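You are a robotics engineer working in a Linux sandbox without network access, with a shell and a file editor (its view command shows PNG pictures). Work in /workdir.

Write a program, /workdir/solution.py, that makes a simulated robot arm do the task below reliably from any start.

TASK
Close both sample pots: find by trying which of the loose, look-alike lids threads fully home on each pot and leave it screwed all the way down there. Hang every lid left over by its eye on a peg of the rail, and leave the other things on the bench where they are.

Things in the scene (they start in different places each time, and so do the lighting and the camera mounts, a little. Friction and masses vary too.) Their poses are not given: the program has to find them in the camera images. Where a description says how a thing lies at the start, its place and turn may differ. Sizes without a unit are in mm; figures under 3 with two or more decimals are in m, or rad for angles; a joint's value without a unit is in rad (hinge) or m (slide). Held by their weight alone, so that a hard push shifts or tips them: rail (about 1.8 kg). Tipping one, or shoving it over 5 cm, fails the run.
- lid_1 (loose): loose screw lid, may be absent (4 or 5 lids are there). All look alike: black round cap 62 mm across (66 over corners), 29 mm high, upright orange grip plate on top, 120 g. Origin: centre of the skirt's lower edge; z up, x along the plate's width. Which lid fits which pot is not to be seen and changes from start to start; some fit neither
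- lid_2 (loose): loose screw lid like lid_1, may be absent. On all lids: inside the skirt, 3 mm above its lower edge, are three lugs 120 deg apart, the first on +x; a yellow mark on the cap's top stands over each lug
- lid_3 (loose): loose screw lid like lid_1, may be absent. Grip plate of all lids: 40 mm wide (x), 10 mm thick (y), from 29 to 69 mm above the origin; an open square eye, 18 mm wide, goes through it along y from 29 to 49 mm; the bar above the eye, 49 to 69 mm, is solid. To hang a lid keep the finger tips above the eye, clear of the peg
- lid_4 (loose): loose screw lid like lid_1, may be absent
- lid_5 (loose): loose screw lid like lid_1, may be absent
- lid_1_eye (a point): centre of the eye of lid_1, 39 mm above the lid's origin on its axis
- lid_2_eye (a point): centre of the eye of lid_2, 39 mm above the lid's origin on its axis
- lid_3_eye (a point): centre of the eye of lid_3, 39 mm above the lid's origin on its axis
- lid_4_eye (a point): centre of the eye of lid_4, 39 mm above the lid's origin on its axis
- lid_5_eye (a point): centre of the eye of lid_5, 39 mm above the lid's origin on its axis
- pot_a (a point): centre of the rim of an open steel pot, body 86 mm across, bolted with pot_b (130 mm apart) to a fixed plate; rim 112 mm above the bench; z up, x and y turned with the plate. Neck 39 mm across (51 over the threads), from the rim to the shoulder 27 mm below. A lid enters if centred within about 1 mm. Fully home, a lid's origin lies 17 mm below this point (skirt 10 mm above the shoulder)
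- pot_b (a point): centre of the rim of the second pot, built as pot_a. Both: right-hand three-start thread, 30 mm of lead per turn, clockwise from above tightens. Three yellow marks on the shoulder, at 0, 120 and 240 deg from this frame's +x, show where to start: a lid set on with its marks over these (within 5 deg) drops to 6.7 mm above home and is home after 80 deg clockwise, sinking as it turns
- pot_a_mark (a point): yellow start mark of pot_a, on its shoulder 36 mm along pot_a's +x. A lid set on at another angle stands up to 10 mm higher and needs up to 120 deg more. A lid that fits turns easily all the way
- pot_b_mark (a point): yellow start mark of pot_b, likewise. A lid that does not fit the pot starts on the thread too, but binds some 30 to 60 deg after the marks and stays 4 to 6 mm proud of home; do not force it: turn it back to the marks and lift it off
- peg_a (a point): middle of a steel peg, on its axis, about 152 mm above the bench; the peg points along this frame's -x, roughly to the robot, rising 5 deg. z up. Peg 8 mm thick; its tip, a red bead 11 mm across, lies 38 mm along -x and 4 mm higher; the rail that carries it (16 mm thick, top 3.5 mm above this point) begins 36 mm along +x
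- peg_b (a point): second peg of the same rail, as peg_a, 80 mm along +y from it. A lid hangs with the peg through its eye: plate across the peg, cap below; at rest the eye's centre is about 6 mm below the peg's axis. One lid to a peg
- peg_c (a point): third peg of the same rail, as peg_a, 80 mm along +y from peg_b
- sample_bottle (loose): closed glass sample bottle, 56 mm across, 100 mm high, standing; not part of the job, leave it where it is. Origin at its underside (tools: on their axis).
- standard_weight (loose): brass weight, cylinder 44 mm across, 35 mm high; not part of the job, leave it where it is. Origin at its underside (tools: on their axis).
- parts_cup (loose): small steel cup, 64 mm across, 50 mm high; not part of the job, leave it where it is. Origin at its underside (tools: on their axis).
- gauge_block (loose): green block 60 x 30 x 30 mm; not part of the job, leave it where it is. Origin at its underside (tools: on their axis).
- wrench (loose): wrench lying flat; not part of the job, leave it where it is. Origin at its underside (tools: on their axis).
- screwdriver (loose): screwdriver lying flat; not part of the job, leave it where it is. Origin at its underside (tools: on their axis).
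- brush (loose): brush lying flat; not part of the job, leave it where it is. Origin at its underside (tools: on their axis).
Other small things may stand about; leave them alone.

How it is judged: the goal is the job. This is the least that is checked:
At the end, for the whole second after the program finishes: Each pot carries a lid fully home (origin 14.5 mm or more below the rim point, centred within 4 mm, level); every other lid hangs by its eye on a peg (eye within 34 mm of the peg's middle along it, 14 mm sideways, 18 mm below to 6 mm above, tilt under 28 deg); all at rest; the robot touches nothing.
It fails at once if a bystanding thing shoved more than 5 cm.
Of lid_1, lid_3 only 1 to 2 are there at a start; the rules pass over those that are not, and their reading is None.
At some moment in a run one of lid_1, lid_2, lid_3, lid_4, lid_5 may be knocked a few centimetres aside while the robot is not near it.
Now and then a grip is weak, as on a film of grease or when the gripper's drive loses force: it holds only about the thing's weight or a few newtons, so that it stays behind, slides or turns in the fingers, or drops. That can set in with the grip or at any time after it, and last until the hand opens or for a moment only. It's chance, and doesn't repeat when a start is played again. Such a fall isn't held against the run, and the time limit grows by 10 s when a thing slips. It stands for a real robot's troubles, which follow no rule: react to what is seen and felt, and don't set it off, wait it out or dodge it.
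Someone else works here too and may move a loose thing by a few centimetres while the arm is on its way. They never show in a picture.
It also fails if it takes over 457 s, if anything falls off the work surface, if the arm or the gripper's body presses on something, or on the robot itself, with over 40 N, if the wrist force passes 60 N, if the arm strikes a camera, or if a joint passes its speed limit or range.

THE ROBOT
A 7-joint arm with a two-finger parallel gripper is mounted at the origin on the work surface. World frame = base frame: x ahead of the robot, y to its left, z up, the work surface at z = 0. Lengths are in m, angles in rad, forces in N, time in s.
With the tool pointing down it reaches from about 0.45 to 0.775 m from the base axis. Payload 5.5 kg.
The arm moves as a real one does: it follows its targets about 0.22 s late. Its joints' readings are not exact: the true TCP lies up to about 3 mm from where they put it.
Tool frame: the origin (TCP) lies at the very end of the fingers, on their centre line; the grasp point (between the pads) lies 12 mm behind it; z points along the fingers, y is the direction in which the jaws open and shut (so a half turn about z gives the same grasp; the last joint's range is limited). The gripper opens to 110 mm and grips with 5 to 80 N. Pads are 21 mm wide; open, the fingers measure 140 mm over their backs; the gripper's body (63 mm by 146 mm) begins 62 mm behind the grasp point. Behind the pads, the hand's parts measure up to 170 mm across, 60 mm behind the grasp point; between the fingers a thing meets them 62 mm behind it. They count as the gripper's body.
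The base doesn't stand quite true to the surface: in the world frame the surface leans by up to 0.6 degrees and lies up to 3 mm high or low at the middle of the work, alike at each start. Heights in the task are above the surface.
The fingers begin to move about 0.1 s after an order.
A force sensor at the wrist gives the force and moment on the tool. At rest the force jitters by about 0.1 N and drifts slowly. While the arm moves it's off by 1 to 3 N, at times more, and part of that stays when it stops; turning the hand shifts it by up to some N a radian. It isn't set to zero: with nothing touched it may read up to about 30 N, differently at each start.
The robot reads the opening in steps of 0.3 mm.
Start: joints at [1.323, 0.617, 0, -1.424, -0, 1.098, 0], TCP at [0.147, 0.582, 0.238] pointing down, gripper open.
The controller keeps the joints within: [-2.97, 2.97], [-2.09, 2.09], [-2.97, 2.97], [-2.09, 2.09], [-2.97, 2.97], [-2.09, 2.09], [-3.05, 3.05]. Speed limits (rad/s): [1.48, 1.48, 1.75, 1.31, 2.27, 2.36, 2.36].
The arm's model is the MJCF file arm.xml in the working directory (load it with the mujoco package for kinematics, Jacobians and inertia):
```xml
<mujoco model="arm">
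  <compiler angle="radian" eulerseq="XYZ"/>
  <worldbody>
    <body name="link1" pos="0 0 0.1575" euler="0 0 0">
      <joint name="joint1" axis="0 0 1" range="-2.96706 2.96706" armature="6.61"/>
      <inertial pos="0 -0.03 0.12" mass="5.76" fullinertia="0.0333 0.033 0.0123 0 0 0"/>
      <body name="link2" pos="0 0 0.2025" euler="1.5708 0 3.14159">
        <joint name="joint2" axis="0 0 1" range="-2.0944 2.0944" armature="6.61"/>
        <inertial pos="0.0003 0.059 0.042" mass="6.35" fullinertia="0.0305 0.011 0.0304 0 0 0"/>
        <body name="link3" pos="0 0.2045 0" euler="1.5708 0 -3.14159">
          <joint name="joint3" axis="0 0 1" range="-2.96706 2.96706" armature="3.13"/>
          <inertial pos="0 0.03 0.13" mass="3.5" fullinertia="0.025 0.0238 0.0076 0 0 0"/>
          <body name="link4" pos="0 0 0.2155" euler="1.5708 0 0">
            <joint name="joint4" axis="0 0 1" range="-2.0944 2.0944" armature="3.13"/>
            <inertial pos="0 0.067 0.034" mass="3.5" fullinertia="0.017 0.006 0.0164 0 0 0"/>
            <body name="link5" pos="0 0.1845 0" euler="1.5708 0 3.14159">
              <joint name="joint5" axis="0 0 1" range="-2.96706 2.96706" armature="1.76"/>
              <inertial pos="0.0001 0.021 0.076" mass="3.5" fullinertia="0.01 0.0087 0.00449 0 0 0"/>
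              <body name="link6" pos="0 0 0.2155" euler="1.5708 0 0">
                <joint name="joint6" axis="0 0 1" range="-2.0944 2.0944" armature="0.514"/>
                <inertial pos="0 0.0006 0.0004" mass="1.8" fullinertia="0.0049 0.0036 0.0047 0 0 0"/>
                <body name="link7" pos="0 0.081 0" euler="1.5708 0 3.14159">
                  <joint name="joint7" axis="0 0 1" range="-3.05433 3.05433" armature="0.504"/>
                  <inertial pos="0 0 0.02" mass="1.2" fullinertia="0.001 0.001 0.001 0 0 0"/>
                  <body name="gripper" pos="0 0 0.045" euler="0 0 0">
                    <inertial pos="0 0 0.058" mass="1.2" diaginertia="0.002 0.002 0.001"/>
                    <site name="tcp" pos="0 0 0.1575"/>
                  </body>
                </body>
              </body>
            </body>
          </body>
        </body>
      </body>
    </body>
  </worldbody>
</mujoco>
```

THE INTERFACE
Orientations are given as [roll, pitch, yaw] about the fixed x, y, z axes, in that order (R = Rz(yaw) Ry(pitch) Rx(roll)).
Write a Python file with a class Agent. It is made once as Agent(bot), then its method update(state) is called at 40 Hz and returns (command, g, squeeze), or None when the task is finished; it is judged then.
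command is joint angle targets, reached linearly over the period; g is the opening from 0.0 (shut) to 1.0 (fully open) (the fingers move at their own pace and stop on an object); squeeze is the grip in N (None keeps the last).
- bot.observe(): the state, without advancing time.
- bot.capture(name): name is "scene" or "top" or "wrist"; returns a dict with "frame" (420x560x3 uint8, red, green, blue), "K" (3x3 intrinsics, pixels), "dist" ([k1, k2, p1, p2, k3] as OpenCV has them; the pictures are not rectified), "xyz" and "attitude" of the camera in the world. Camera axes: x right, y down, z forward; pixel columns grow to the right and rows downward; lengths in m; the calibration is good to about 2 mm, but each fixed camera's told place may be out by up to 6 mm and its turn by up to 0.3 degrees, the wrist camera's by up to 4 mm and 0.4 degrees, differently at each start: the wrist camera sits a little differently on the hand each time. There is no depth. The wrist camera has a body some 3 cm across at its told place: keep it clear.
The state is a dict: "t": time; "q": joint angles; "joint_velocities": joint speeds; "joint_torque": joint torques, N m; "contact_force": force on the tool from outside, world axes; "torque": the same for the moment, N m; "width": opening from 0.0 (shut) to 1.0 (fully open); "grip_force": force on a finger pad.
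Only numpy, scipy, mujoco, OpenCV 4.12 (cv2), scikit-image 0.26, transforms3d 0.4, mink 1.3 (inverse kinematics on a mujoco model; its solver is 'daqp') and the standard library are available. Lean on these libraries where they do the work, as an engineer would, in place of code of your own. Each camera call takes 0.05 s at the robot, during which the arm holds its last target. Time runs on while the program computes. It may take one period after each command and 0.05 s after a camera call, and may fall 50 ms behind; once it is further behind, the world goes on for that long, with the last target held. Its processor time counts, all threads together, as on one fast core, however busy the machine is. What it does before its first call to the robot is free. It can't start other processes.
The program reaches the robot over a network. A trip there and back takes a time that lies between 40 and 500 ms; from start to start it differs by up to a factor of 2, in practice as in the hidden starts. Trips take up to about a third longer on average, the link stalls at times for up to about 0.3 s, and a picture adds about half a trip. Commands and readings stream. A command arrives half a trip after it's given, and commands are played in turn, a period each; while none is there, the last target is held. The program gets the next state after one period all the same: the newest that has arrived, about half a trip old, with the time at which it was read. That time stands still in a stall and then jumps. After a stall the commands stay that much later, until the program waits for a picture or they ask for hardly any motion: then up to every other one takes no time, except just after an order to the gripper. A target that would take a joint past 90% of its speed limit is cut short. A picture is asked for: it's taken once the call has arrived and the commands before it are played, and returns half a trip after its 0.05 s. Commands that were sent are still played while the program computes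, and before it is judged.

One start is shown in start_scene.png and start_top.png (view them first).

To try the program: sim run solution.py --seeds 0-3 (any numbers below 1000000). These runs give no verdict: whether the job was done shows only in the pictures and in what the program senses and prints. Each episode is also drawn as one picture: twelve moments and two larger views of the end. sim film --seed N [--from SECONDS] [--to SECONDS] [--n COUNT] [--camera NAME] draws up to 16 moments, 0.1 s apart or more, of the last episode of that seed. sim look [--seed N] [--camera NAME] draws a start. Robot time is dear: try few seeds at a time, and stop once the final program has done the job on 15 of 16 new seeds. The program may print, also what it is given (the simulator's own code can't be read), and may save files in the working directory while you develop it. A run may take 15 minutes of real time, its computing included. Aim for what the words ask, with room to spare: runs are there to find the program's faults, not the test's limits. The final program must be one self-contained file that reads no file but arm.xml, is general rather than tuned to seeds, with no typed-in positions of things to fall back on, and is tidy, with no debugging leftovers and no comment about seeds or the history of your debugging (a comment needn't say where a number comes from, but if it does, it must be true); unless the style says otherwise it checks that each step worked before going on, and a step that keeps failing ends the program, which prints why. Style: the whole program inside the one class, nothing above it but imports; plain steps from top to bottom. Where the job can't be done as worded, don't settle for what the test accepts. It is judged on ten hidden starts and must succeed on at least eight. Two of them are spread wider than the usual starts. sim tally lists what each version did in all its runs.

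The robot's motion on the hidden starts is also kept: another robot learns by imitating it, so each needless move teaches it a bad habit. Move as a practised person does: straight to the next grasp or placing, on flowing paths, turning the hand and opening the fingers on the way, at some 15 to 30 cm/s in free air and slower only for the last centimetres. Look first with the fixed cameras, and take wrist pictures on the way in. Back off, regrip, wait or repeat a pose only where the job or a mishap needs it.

View /workdir/start_scene.png

View /workdir/start_top.png

```bash
cd /workdir; ls -la; sim --help; sim run --help; sim look --help; sim film --help; nproc; python -V
```

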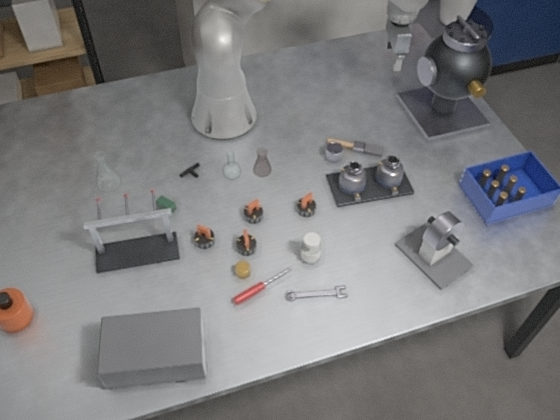

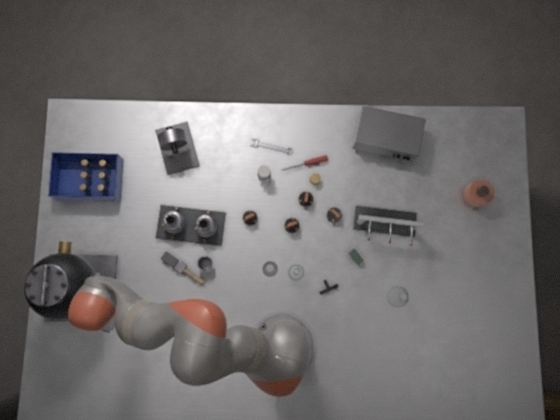

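```text
total 596
drwxr-xr-x  3 agent agent   4096 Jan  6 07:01 .
drwxr-xr-x 23 root  root    4096 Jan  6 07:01 ..
-rw-r--r--  1 agent agent   2241 Jan  1  1970 arm.xml
drwxr-xr-x  2 agent agent   4096 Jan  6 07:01 pics
-rw-r--r--  1 agent agent 313960 Jan  1  1970 start_scene.png
-rw-r--r--  1 agent agent 275814 Jan  1  1970 start_top.png
usage: sim [-h] {run,look,film,tally} ...

positional arguments:
  {run,look,film,tally}

options:
  -h, --help            show this help message and exit
usage: sim run [-h] [--seeds SEEDS] [--film] program

positional arguments:
  program

options:
  -h, --help     show this help message and exit
  --seeds SEEDS
  --film
usage: sim look [-h] [--seed SEED] [--camera CAMERA]

options:
  -h, --help       show this help message and exit
  --seed SEED
  --camera CAMERA
usage: sim film [-h] [--seed SEED] [--from START] [--to STOP] [--n N]
                [--camera CAMERA]

options:
  -h, --help       show this help message and exit
  --seed SEED
  --from START
  --to STOP
  --n N
  --camera CAMERA
4
Python 3.13.15
```

```bash
cd /workdir; ls pics; for s in 0 1 2 3; do sim look --seed $s; done; sim look --seed 0 --camera wrist; ls pics; sim tally
```

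```text
picture: /workdir/pics/look_1.png
picture: /workdir/pics/look_2.png
picture: /workdir/pics/look_3.png
picture: /workdir/pics/look_4.png
picture: /workdir/pics/look_5.png
look_1.png
look_2.png
look_3.png
look_4.png
look_5.png
no runs yet
```

```bash
cd /workdir; python -c "
import cv2,numpy as np
ims=[cv2.imread(f'pics/look_{i}.png') for i in range(1,6)]
print([i.shape for i in ims])
"
```

View /workdir/pics/look_1.png

View /workdir/pics/look_5.png

```text
[(420, 560, 3), (420, 560, 3), (420, 560, 3), (420, 560, 3), (420, 560, 3)]
```

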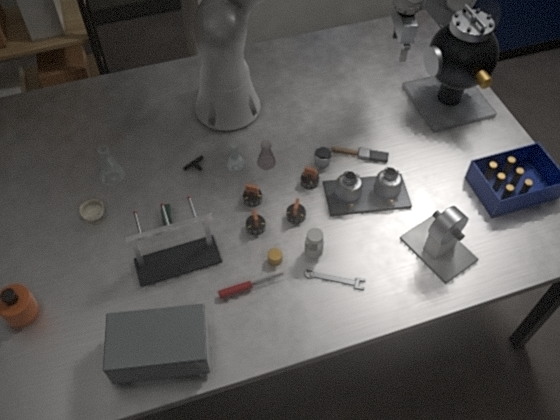

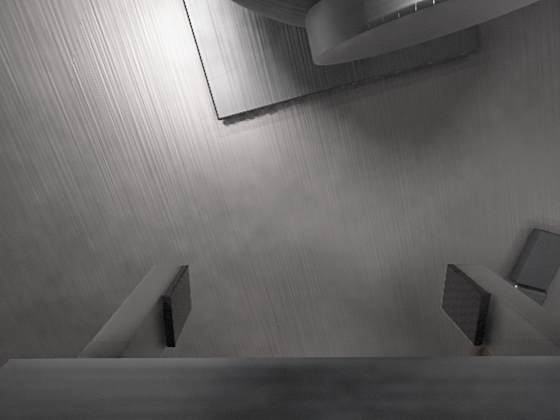

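```bash
cd /workdir; mkdir -p dev data; cat > dev/probe0.py <<'E'
import numpy as np, pickle, time, os
class Agent:
    def __init__(s,bot):
        s.bot=bot; s.n=0
    def update(s,st):
        out={'st':st}
        for c in ['scene','top','wrist']:
            out[c]=s.bot.capture(c); print(c,s.bot.observe()['t'],{k:v for k,v in out[c].items() if k!='frame'})
        print(st)
        pickle.dump(out,open(f'/workdir/data/start_{time.time():.3f}.pkl','wb'))
        return None
E
sim run dev/probe0.py --seeds 0-1; ls data pics
```

```text
seed 0: ran (2.58 s)
  peaks (forces smoothed over 0.04 s; joint_speed as a share of its limit): {'wrist_N': 0.03, 'joint_speed': 0.0}
  printed:
    scene 0.2667 {'K': array([[562.15091502,   0.        , 278.0618102 ],
           [  0.        , 562.15091502, 206.5949221 ],
           [  0.        ,   0.        ,   1.        ]]), 'dist': array([-0.05091594,  0.        ,  0.        ,  0.        ,  0.        ]), 'xyz': array([ 1.50796297, -0.31308365,  1.46555523]), 'attitude': array([-2.50364342, -0.00715392,  1.2481281 ])}
    top 0.7417 {'K': array([[568.9673094 ,   0.        , 279.13098363],
           [  0.        , 568.9673094 , 205.07391777],
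           [  0.        ,   0.        ,   1.        ]]), 'dist': array([0.08341216, 0.        , 0.        , 0.        , 0.        ]), 'xyz': array([ 1.41387722e-01, -3.95305180e-04,  2.29996242e+00]), 'attitude': array([-2.94831095e+00,  6.41526526e-04, -1.57808894e+00])}
    wrist 1.1583 {'K': array([[346.18956986,   0.        , 276.90768744],
           [  0.        , 346.18956986, 214.69904308],
           [  0.        ,   0.        ,   1.        ]]), 'dist': array([-0.00061595,  0.        ,  0.        ,  0.        ,  0.        ]), 'xyz': array([0.14855363, 0.65024709, 0.37550896]), 'attitude': array([ 2.87169163e+00, -4.48707851e-04, -2.47077577e-01])}
    {'t': 0.0, 'q': array([ 1.32299883e+00,  6.17299504e-01,  2.36257711e-06, -1.42439926e+00,
            1.75113697e-08,  1.09829549e+00,  2.25902558e-06]), 'joint_velocities': array([-1.81192541e-03, -7.36107592e-04, -1.41928120e-03,  6.92401674e-05,
            6.72565999e-04,  3.16939246e-03,  2.39280775e-04]), 'joint_torque': array([ 4.50934476e-01, -6.04013815e+01, -2.51387453e-01,  2.47132008e+01,
           -6.04963675e-01,  1.77775624e-04,  1.46787538e-02]), 'contact_force': array([ 2.51146051,  4.52087869, -7.55294211]), 'torque': array([ 0.18885142, -0.02466089,  0.04672344]), 'grip_force': 0.0, 'width': 0.9988235294117647}
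seed 1: ran (3.18 s)
  peaks (forces smoothed over 0.04 s; joint_speed as a share of its limit): {'wrist_N': 0.03, 'joint_speed': 0.0}
  printed:
    scene 0.4083 {'K': array([[562.15091502,   0.        , 278.0618102 ],
           [  0.        , 562.15091502, 206.5949221 ],
           [  0.        ,   0.        ,   1.        ]]), 'dist': array([-0.05091594,  0.        ,  0.        ,  0.        ,  0.        ]), 'xyz': array([ 1.5114614 , -0.33673888,  1.42875656]), 'attitude': array([-2.48839404, -0.0085    ,  1.22490237])}
    top 1.0667 {'K': array([[568.9673094 ,   0.        , 279.13098363],
           [  0.        , 568.9673094 , 205.07391777],
           [  0.        ,   0.        ,   1.        ]]), 'dist': array([0.08341216, 0.        , 0.        , 0.        , 0.        ]), 'xyz': array([0.12281849, 0.00984974, 2.32152944]), 'attitude': array([-2.94556055,  0.0061407 , -1.59093059])}
    wrist 1.675 {'K': array([[346.18956986,   0.        , 276.90768744],
           [  0.        , 346.18956986, 214.69904308],
           [  0.        ,   0.        ,   1.        ]]), 'dist': array([-0.00061595,  0.        ,  0.        ,  0.        ,  0.        ]), 'xyz': array([0.14855492, 0.65024662, 0.37550693]), 'attitude': array([ 2.87169190e+00, -4.48678005e-04, -2.47077282e-01])}
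    {'t': 0.0, 'q': array([ 1.32300030e+00,  6.17300852e-01,  3.11258623e-07, -1.42440072e+00,
            4.33026137e-07,  1.09829938e+00, -6.48340841e-07]), 'joint_velocities': array([-1.54831217e-03, -6.66243467e-05,  2.02006552e-03,  1.62876317e-03,
            8.98853382e-04,  1.80103393e-03,  7.55747163e-04]), 'joint_torque': array([ 4.53068464e-01, -6.03855026e+01, -2.43753889e-01,  2.47321028e+01,
           -5.90818955e-01,  6.27638455e-03,  1.44301330e-02]), 'contact_force': array([ 0.58865255, -4.52816521, -1.95351767]), 'torque': array([ 0.00701162, -0.02557821,  0.0491749 ]), 'grip_force': 0.0, 'width': 0.9988235294117647}
2 run
data:
start_1799218921.162.pkl
start_1799218921.734.pkl

pics:
look_1.png
look_2.png
look_3.png
look_4.png
look_5.png
```

```bash
cd /workdir; cat > dev/common.py <<'E'
import numpy as np, mujoco, cv2, pickle, glob
from scipy.spatial.transform import Rotation as Rot
m=mujoco.MjModel.from_xml_path('/workdir/arm.xml'); d=mujoco.MjData(m)
def fk(q):
    d.qpos[:]=q; mujoco.mj_kinematics(m,d); return d.site_xpos[0].copy(), d.site_xmat[0].reshape(3,3).copy()
def camR(c): return Rot.from_euler('xyz',c['attitude']).as_matrix()
def proj(c,P):
    R=camR(c); X=(np.atleast_2d(P)-c['xyz'])@R
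    return cv2.projectPoints(X,np.zeros(3),np.zeros(3),c['K'],c['dist'])[0].reshape(-1,2)
def back(c,uv,z):
    n=cv2.undistortPoints(np.array(uv,float).reshape(-1,1,2),c['K'],c['dist']).reshape(-1,2)
    r=np.c_[n,np.ones(len(n))]@camR(c).T
    return c['xyz']+r*((z-c['xyz'][2])/r[:,2:])
def save(name,rgb): cv2.imwrite('/workdir/pics/'+name,np.ascontiguousarray(rgb[...,::-1]))
np.set_printoptions(precision=4,suppress=True,linewidth=160)
E
cat > dev/a.py <<'E'
from common import *
rows=[]
for f in sorted(glob.glob('/workdir/data/start_*')):
    o=pickle.load(open(f,'rb')); p,R=fk(o['st']['q']); c=o['wrist']
    print(p,R, R.T@(c['xyz']-p), R.T@camR(c),sep='\n')
    a=o['scene']['frame'][130:310,70:430]; b=o['top']['frame'][130:310,110:470]
    rows.append(cv2.resize(np.vstack([a,b]),None,fx=3.5,fy=3.5,interpolation=cv2.INTER_CUBIC))
save('a.png',rows[0]);save('b.png',rows[1])
E
cd dev; python a.py
```

View /workdir/pics/a.png

View /workdir/pics/b.png

```text
[0.1472 0.5817 0.2375]
[[-0.2453 -0.9695  0.0004]
 [-0.9695  0.2453  0.0015]
 [-0.0016  0.     -1.    ]]
[-0.067   0.0155 -0.1379]
[[-0.0007  0.9634  0.2682]
 [-1.     -0.0006 -0.0006]
 [-0.0005 -0.2682  0.9634]]
[0.1472 0.5817 0.2375]
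[[-0.2453 -0.9695  0.0004]
 [-0.9695  0.2453  0.0015]
 [-0.0016  0.     -1.    ]]
[-0.067   0.0155 -0.1379]
[[-0.0007  0.9634  0.2682]
 [-1.     -0.0006 -0.0006]
 [-0.0005 -0.2682  0.9634]]
```

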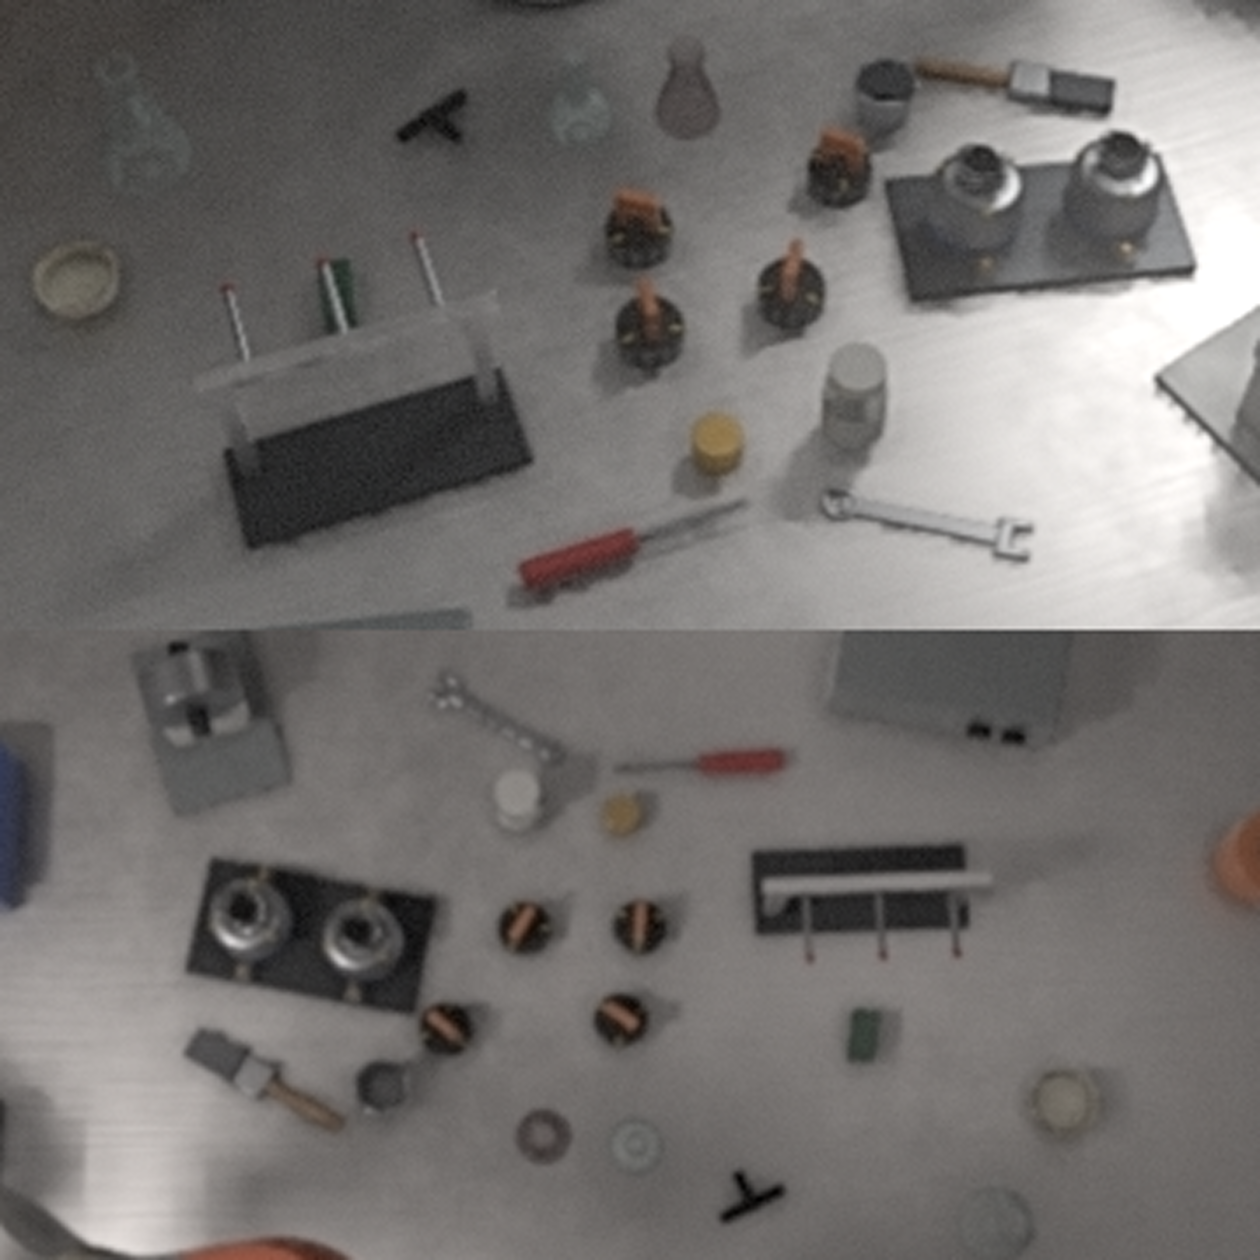

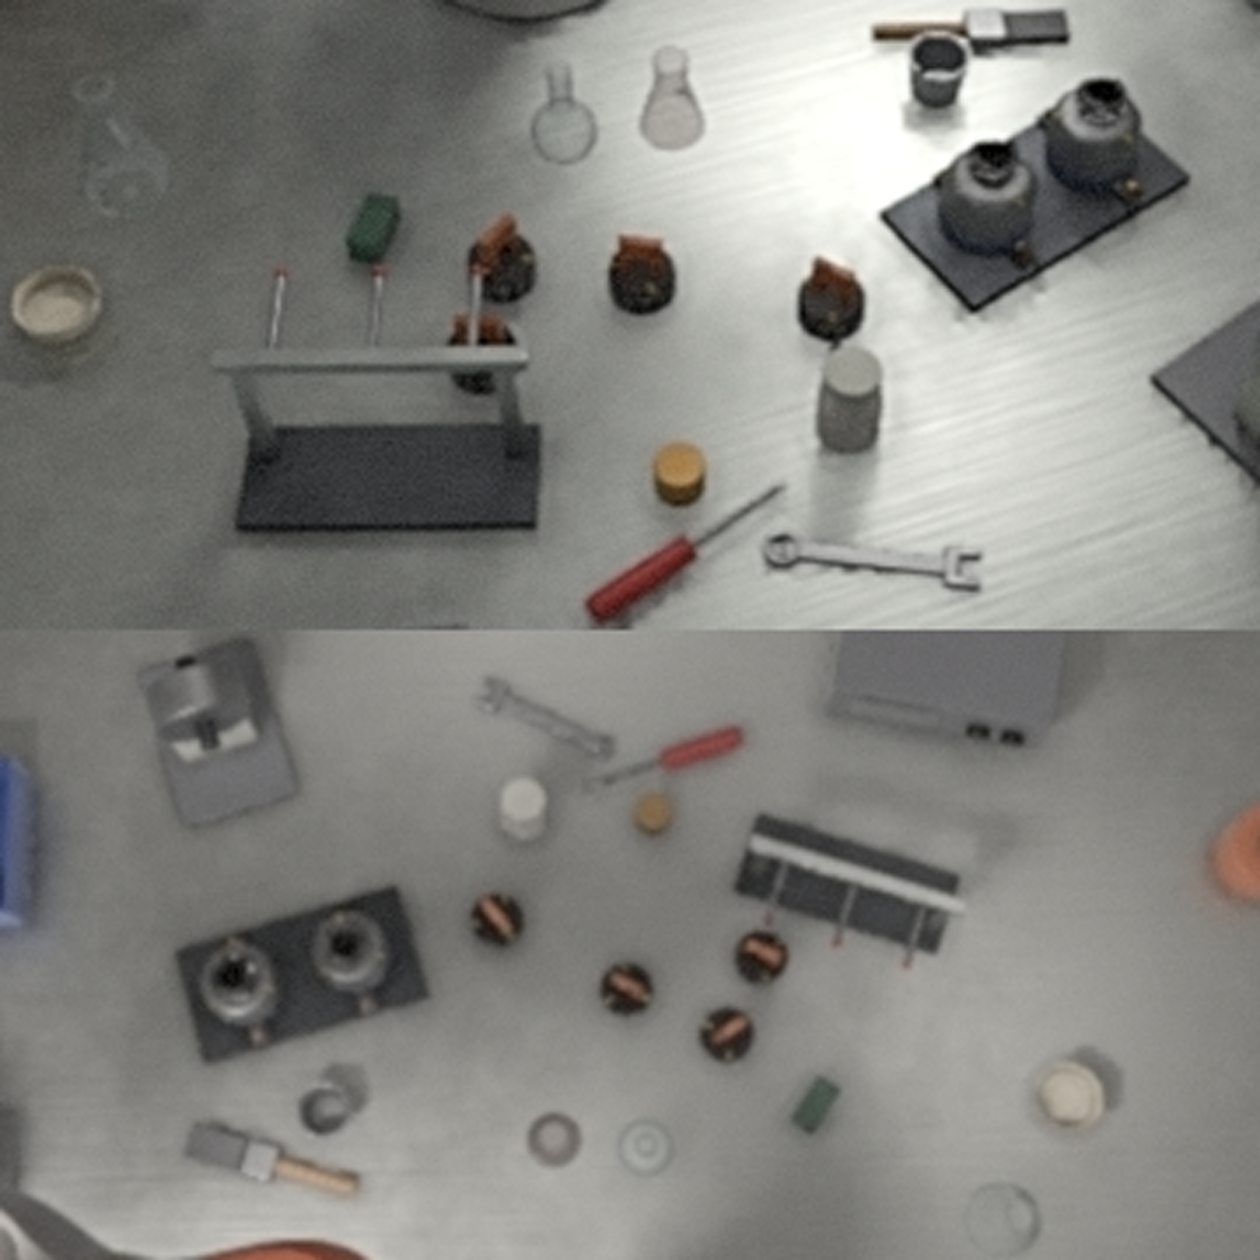

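```bash
cd /workdir; sed -i 's/; print(c,s.bot.observe.*$//; /print(st)/d' dev/probe0.py; time sim run dev/probe0.py --seeds 2-23 | grep seed; cat > dev/a.py <<'E'
from common import *
tiles=[]
for i,f in enumerate(sorted(glob.glob('/workdir/data/start_*'))):
    o=pickle.load(open(f,'rb')); c=o['top']
    X,Y=np.meshgrid(np.arange(0.95,0.25,-0.0025),np.arange(0.55,-0.55,-0.0025),indexing='ij')
    uv=proj(c,np.c_[X.ravel(),Y.ravel(),np.full(X.size,0.03)]).reshape(*X.shape,2).astype(np.float32)
    t=cv2.remap(c['frame'],uv[...,0],uv[...,1],cv2.INTER_CUBIC); cv2.putText(t,str(i),(5,20),0,0.7,(255,255,0),2); tiles.append(t)
for k in range(2): save(f'm{k}.png',np.vstack([np.hstack(tiles[k*12+r*3:k*12+r*3+3]) for r in range(4)]))
E
cd dev; python a.py
```

View /workdir/pics/m0.png

View /workdir/pics/m1.png

```text
seed 2: ran (2.73 s)
seed 3: ran (2.45 s)
seed 4: ran (2.92 s)
seed 5: ran (2.36 s)
seed 6: ran (2.73 s)
seed 7: ran (2.47 s)
seed 8: ran (3.23 s)
seed 9: ran (3.03 s)
seed 10: ran (2.66 s)
seed 11: ran (2.46 s)
seed 12: ran (2.74 s)
seed 13: ran (2.88 s)
seed 14: ran (2.73 s)
seed 15: ran (2.39 s)
seed 16: ran (2.64 s)
seed 17: ran (2.83 s)
seed 18: ran (3.13 s)
seed 19: ran (3.05 s)
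seed 20: ran (2.75 s)
seed 21: ran (2.4 s)
seed 22: ran (3.18 s)
seed 23: ran (2.77 s)

real	0m32.442s
user	0m0.028s
sys	0m0.008s
```

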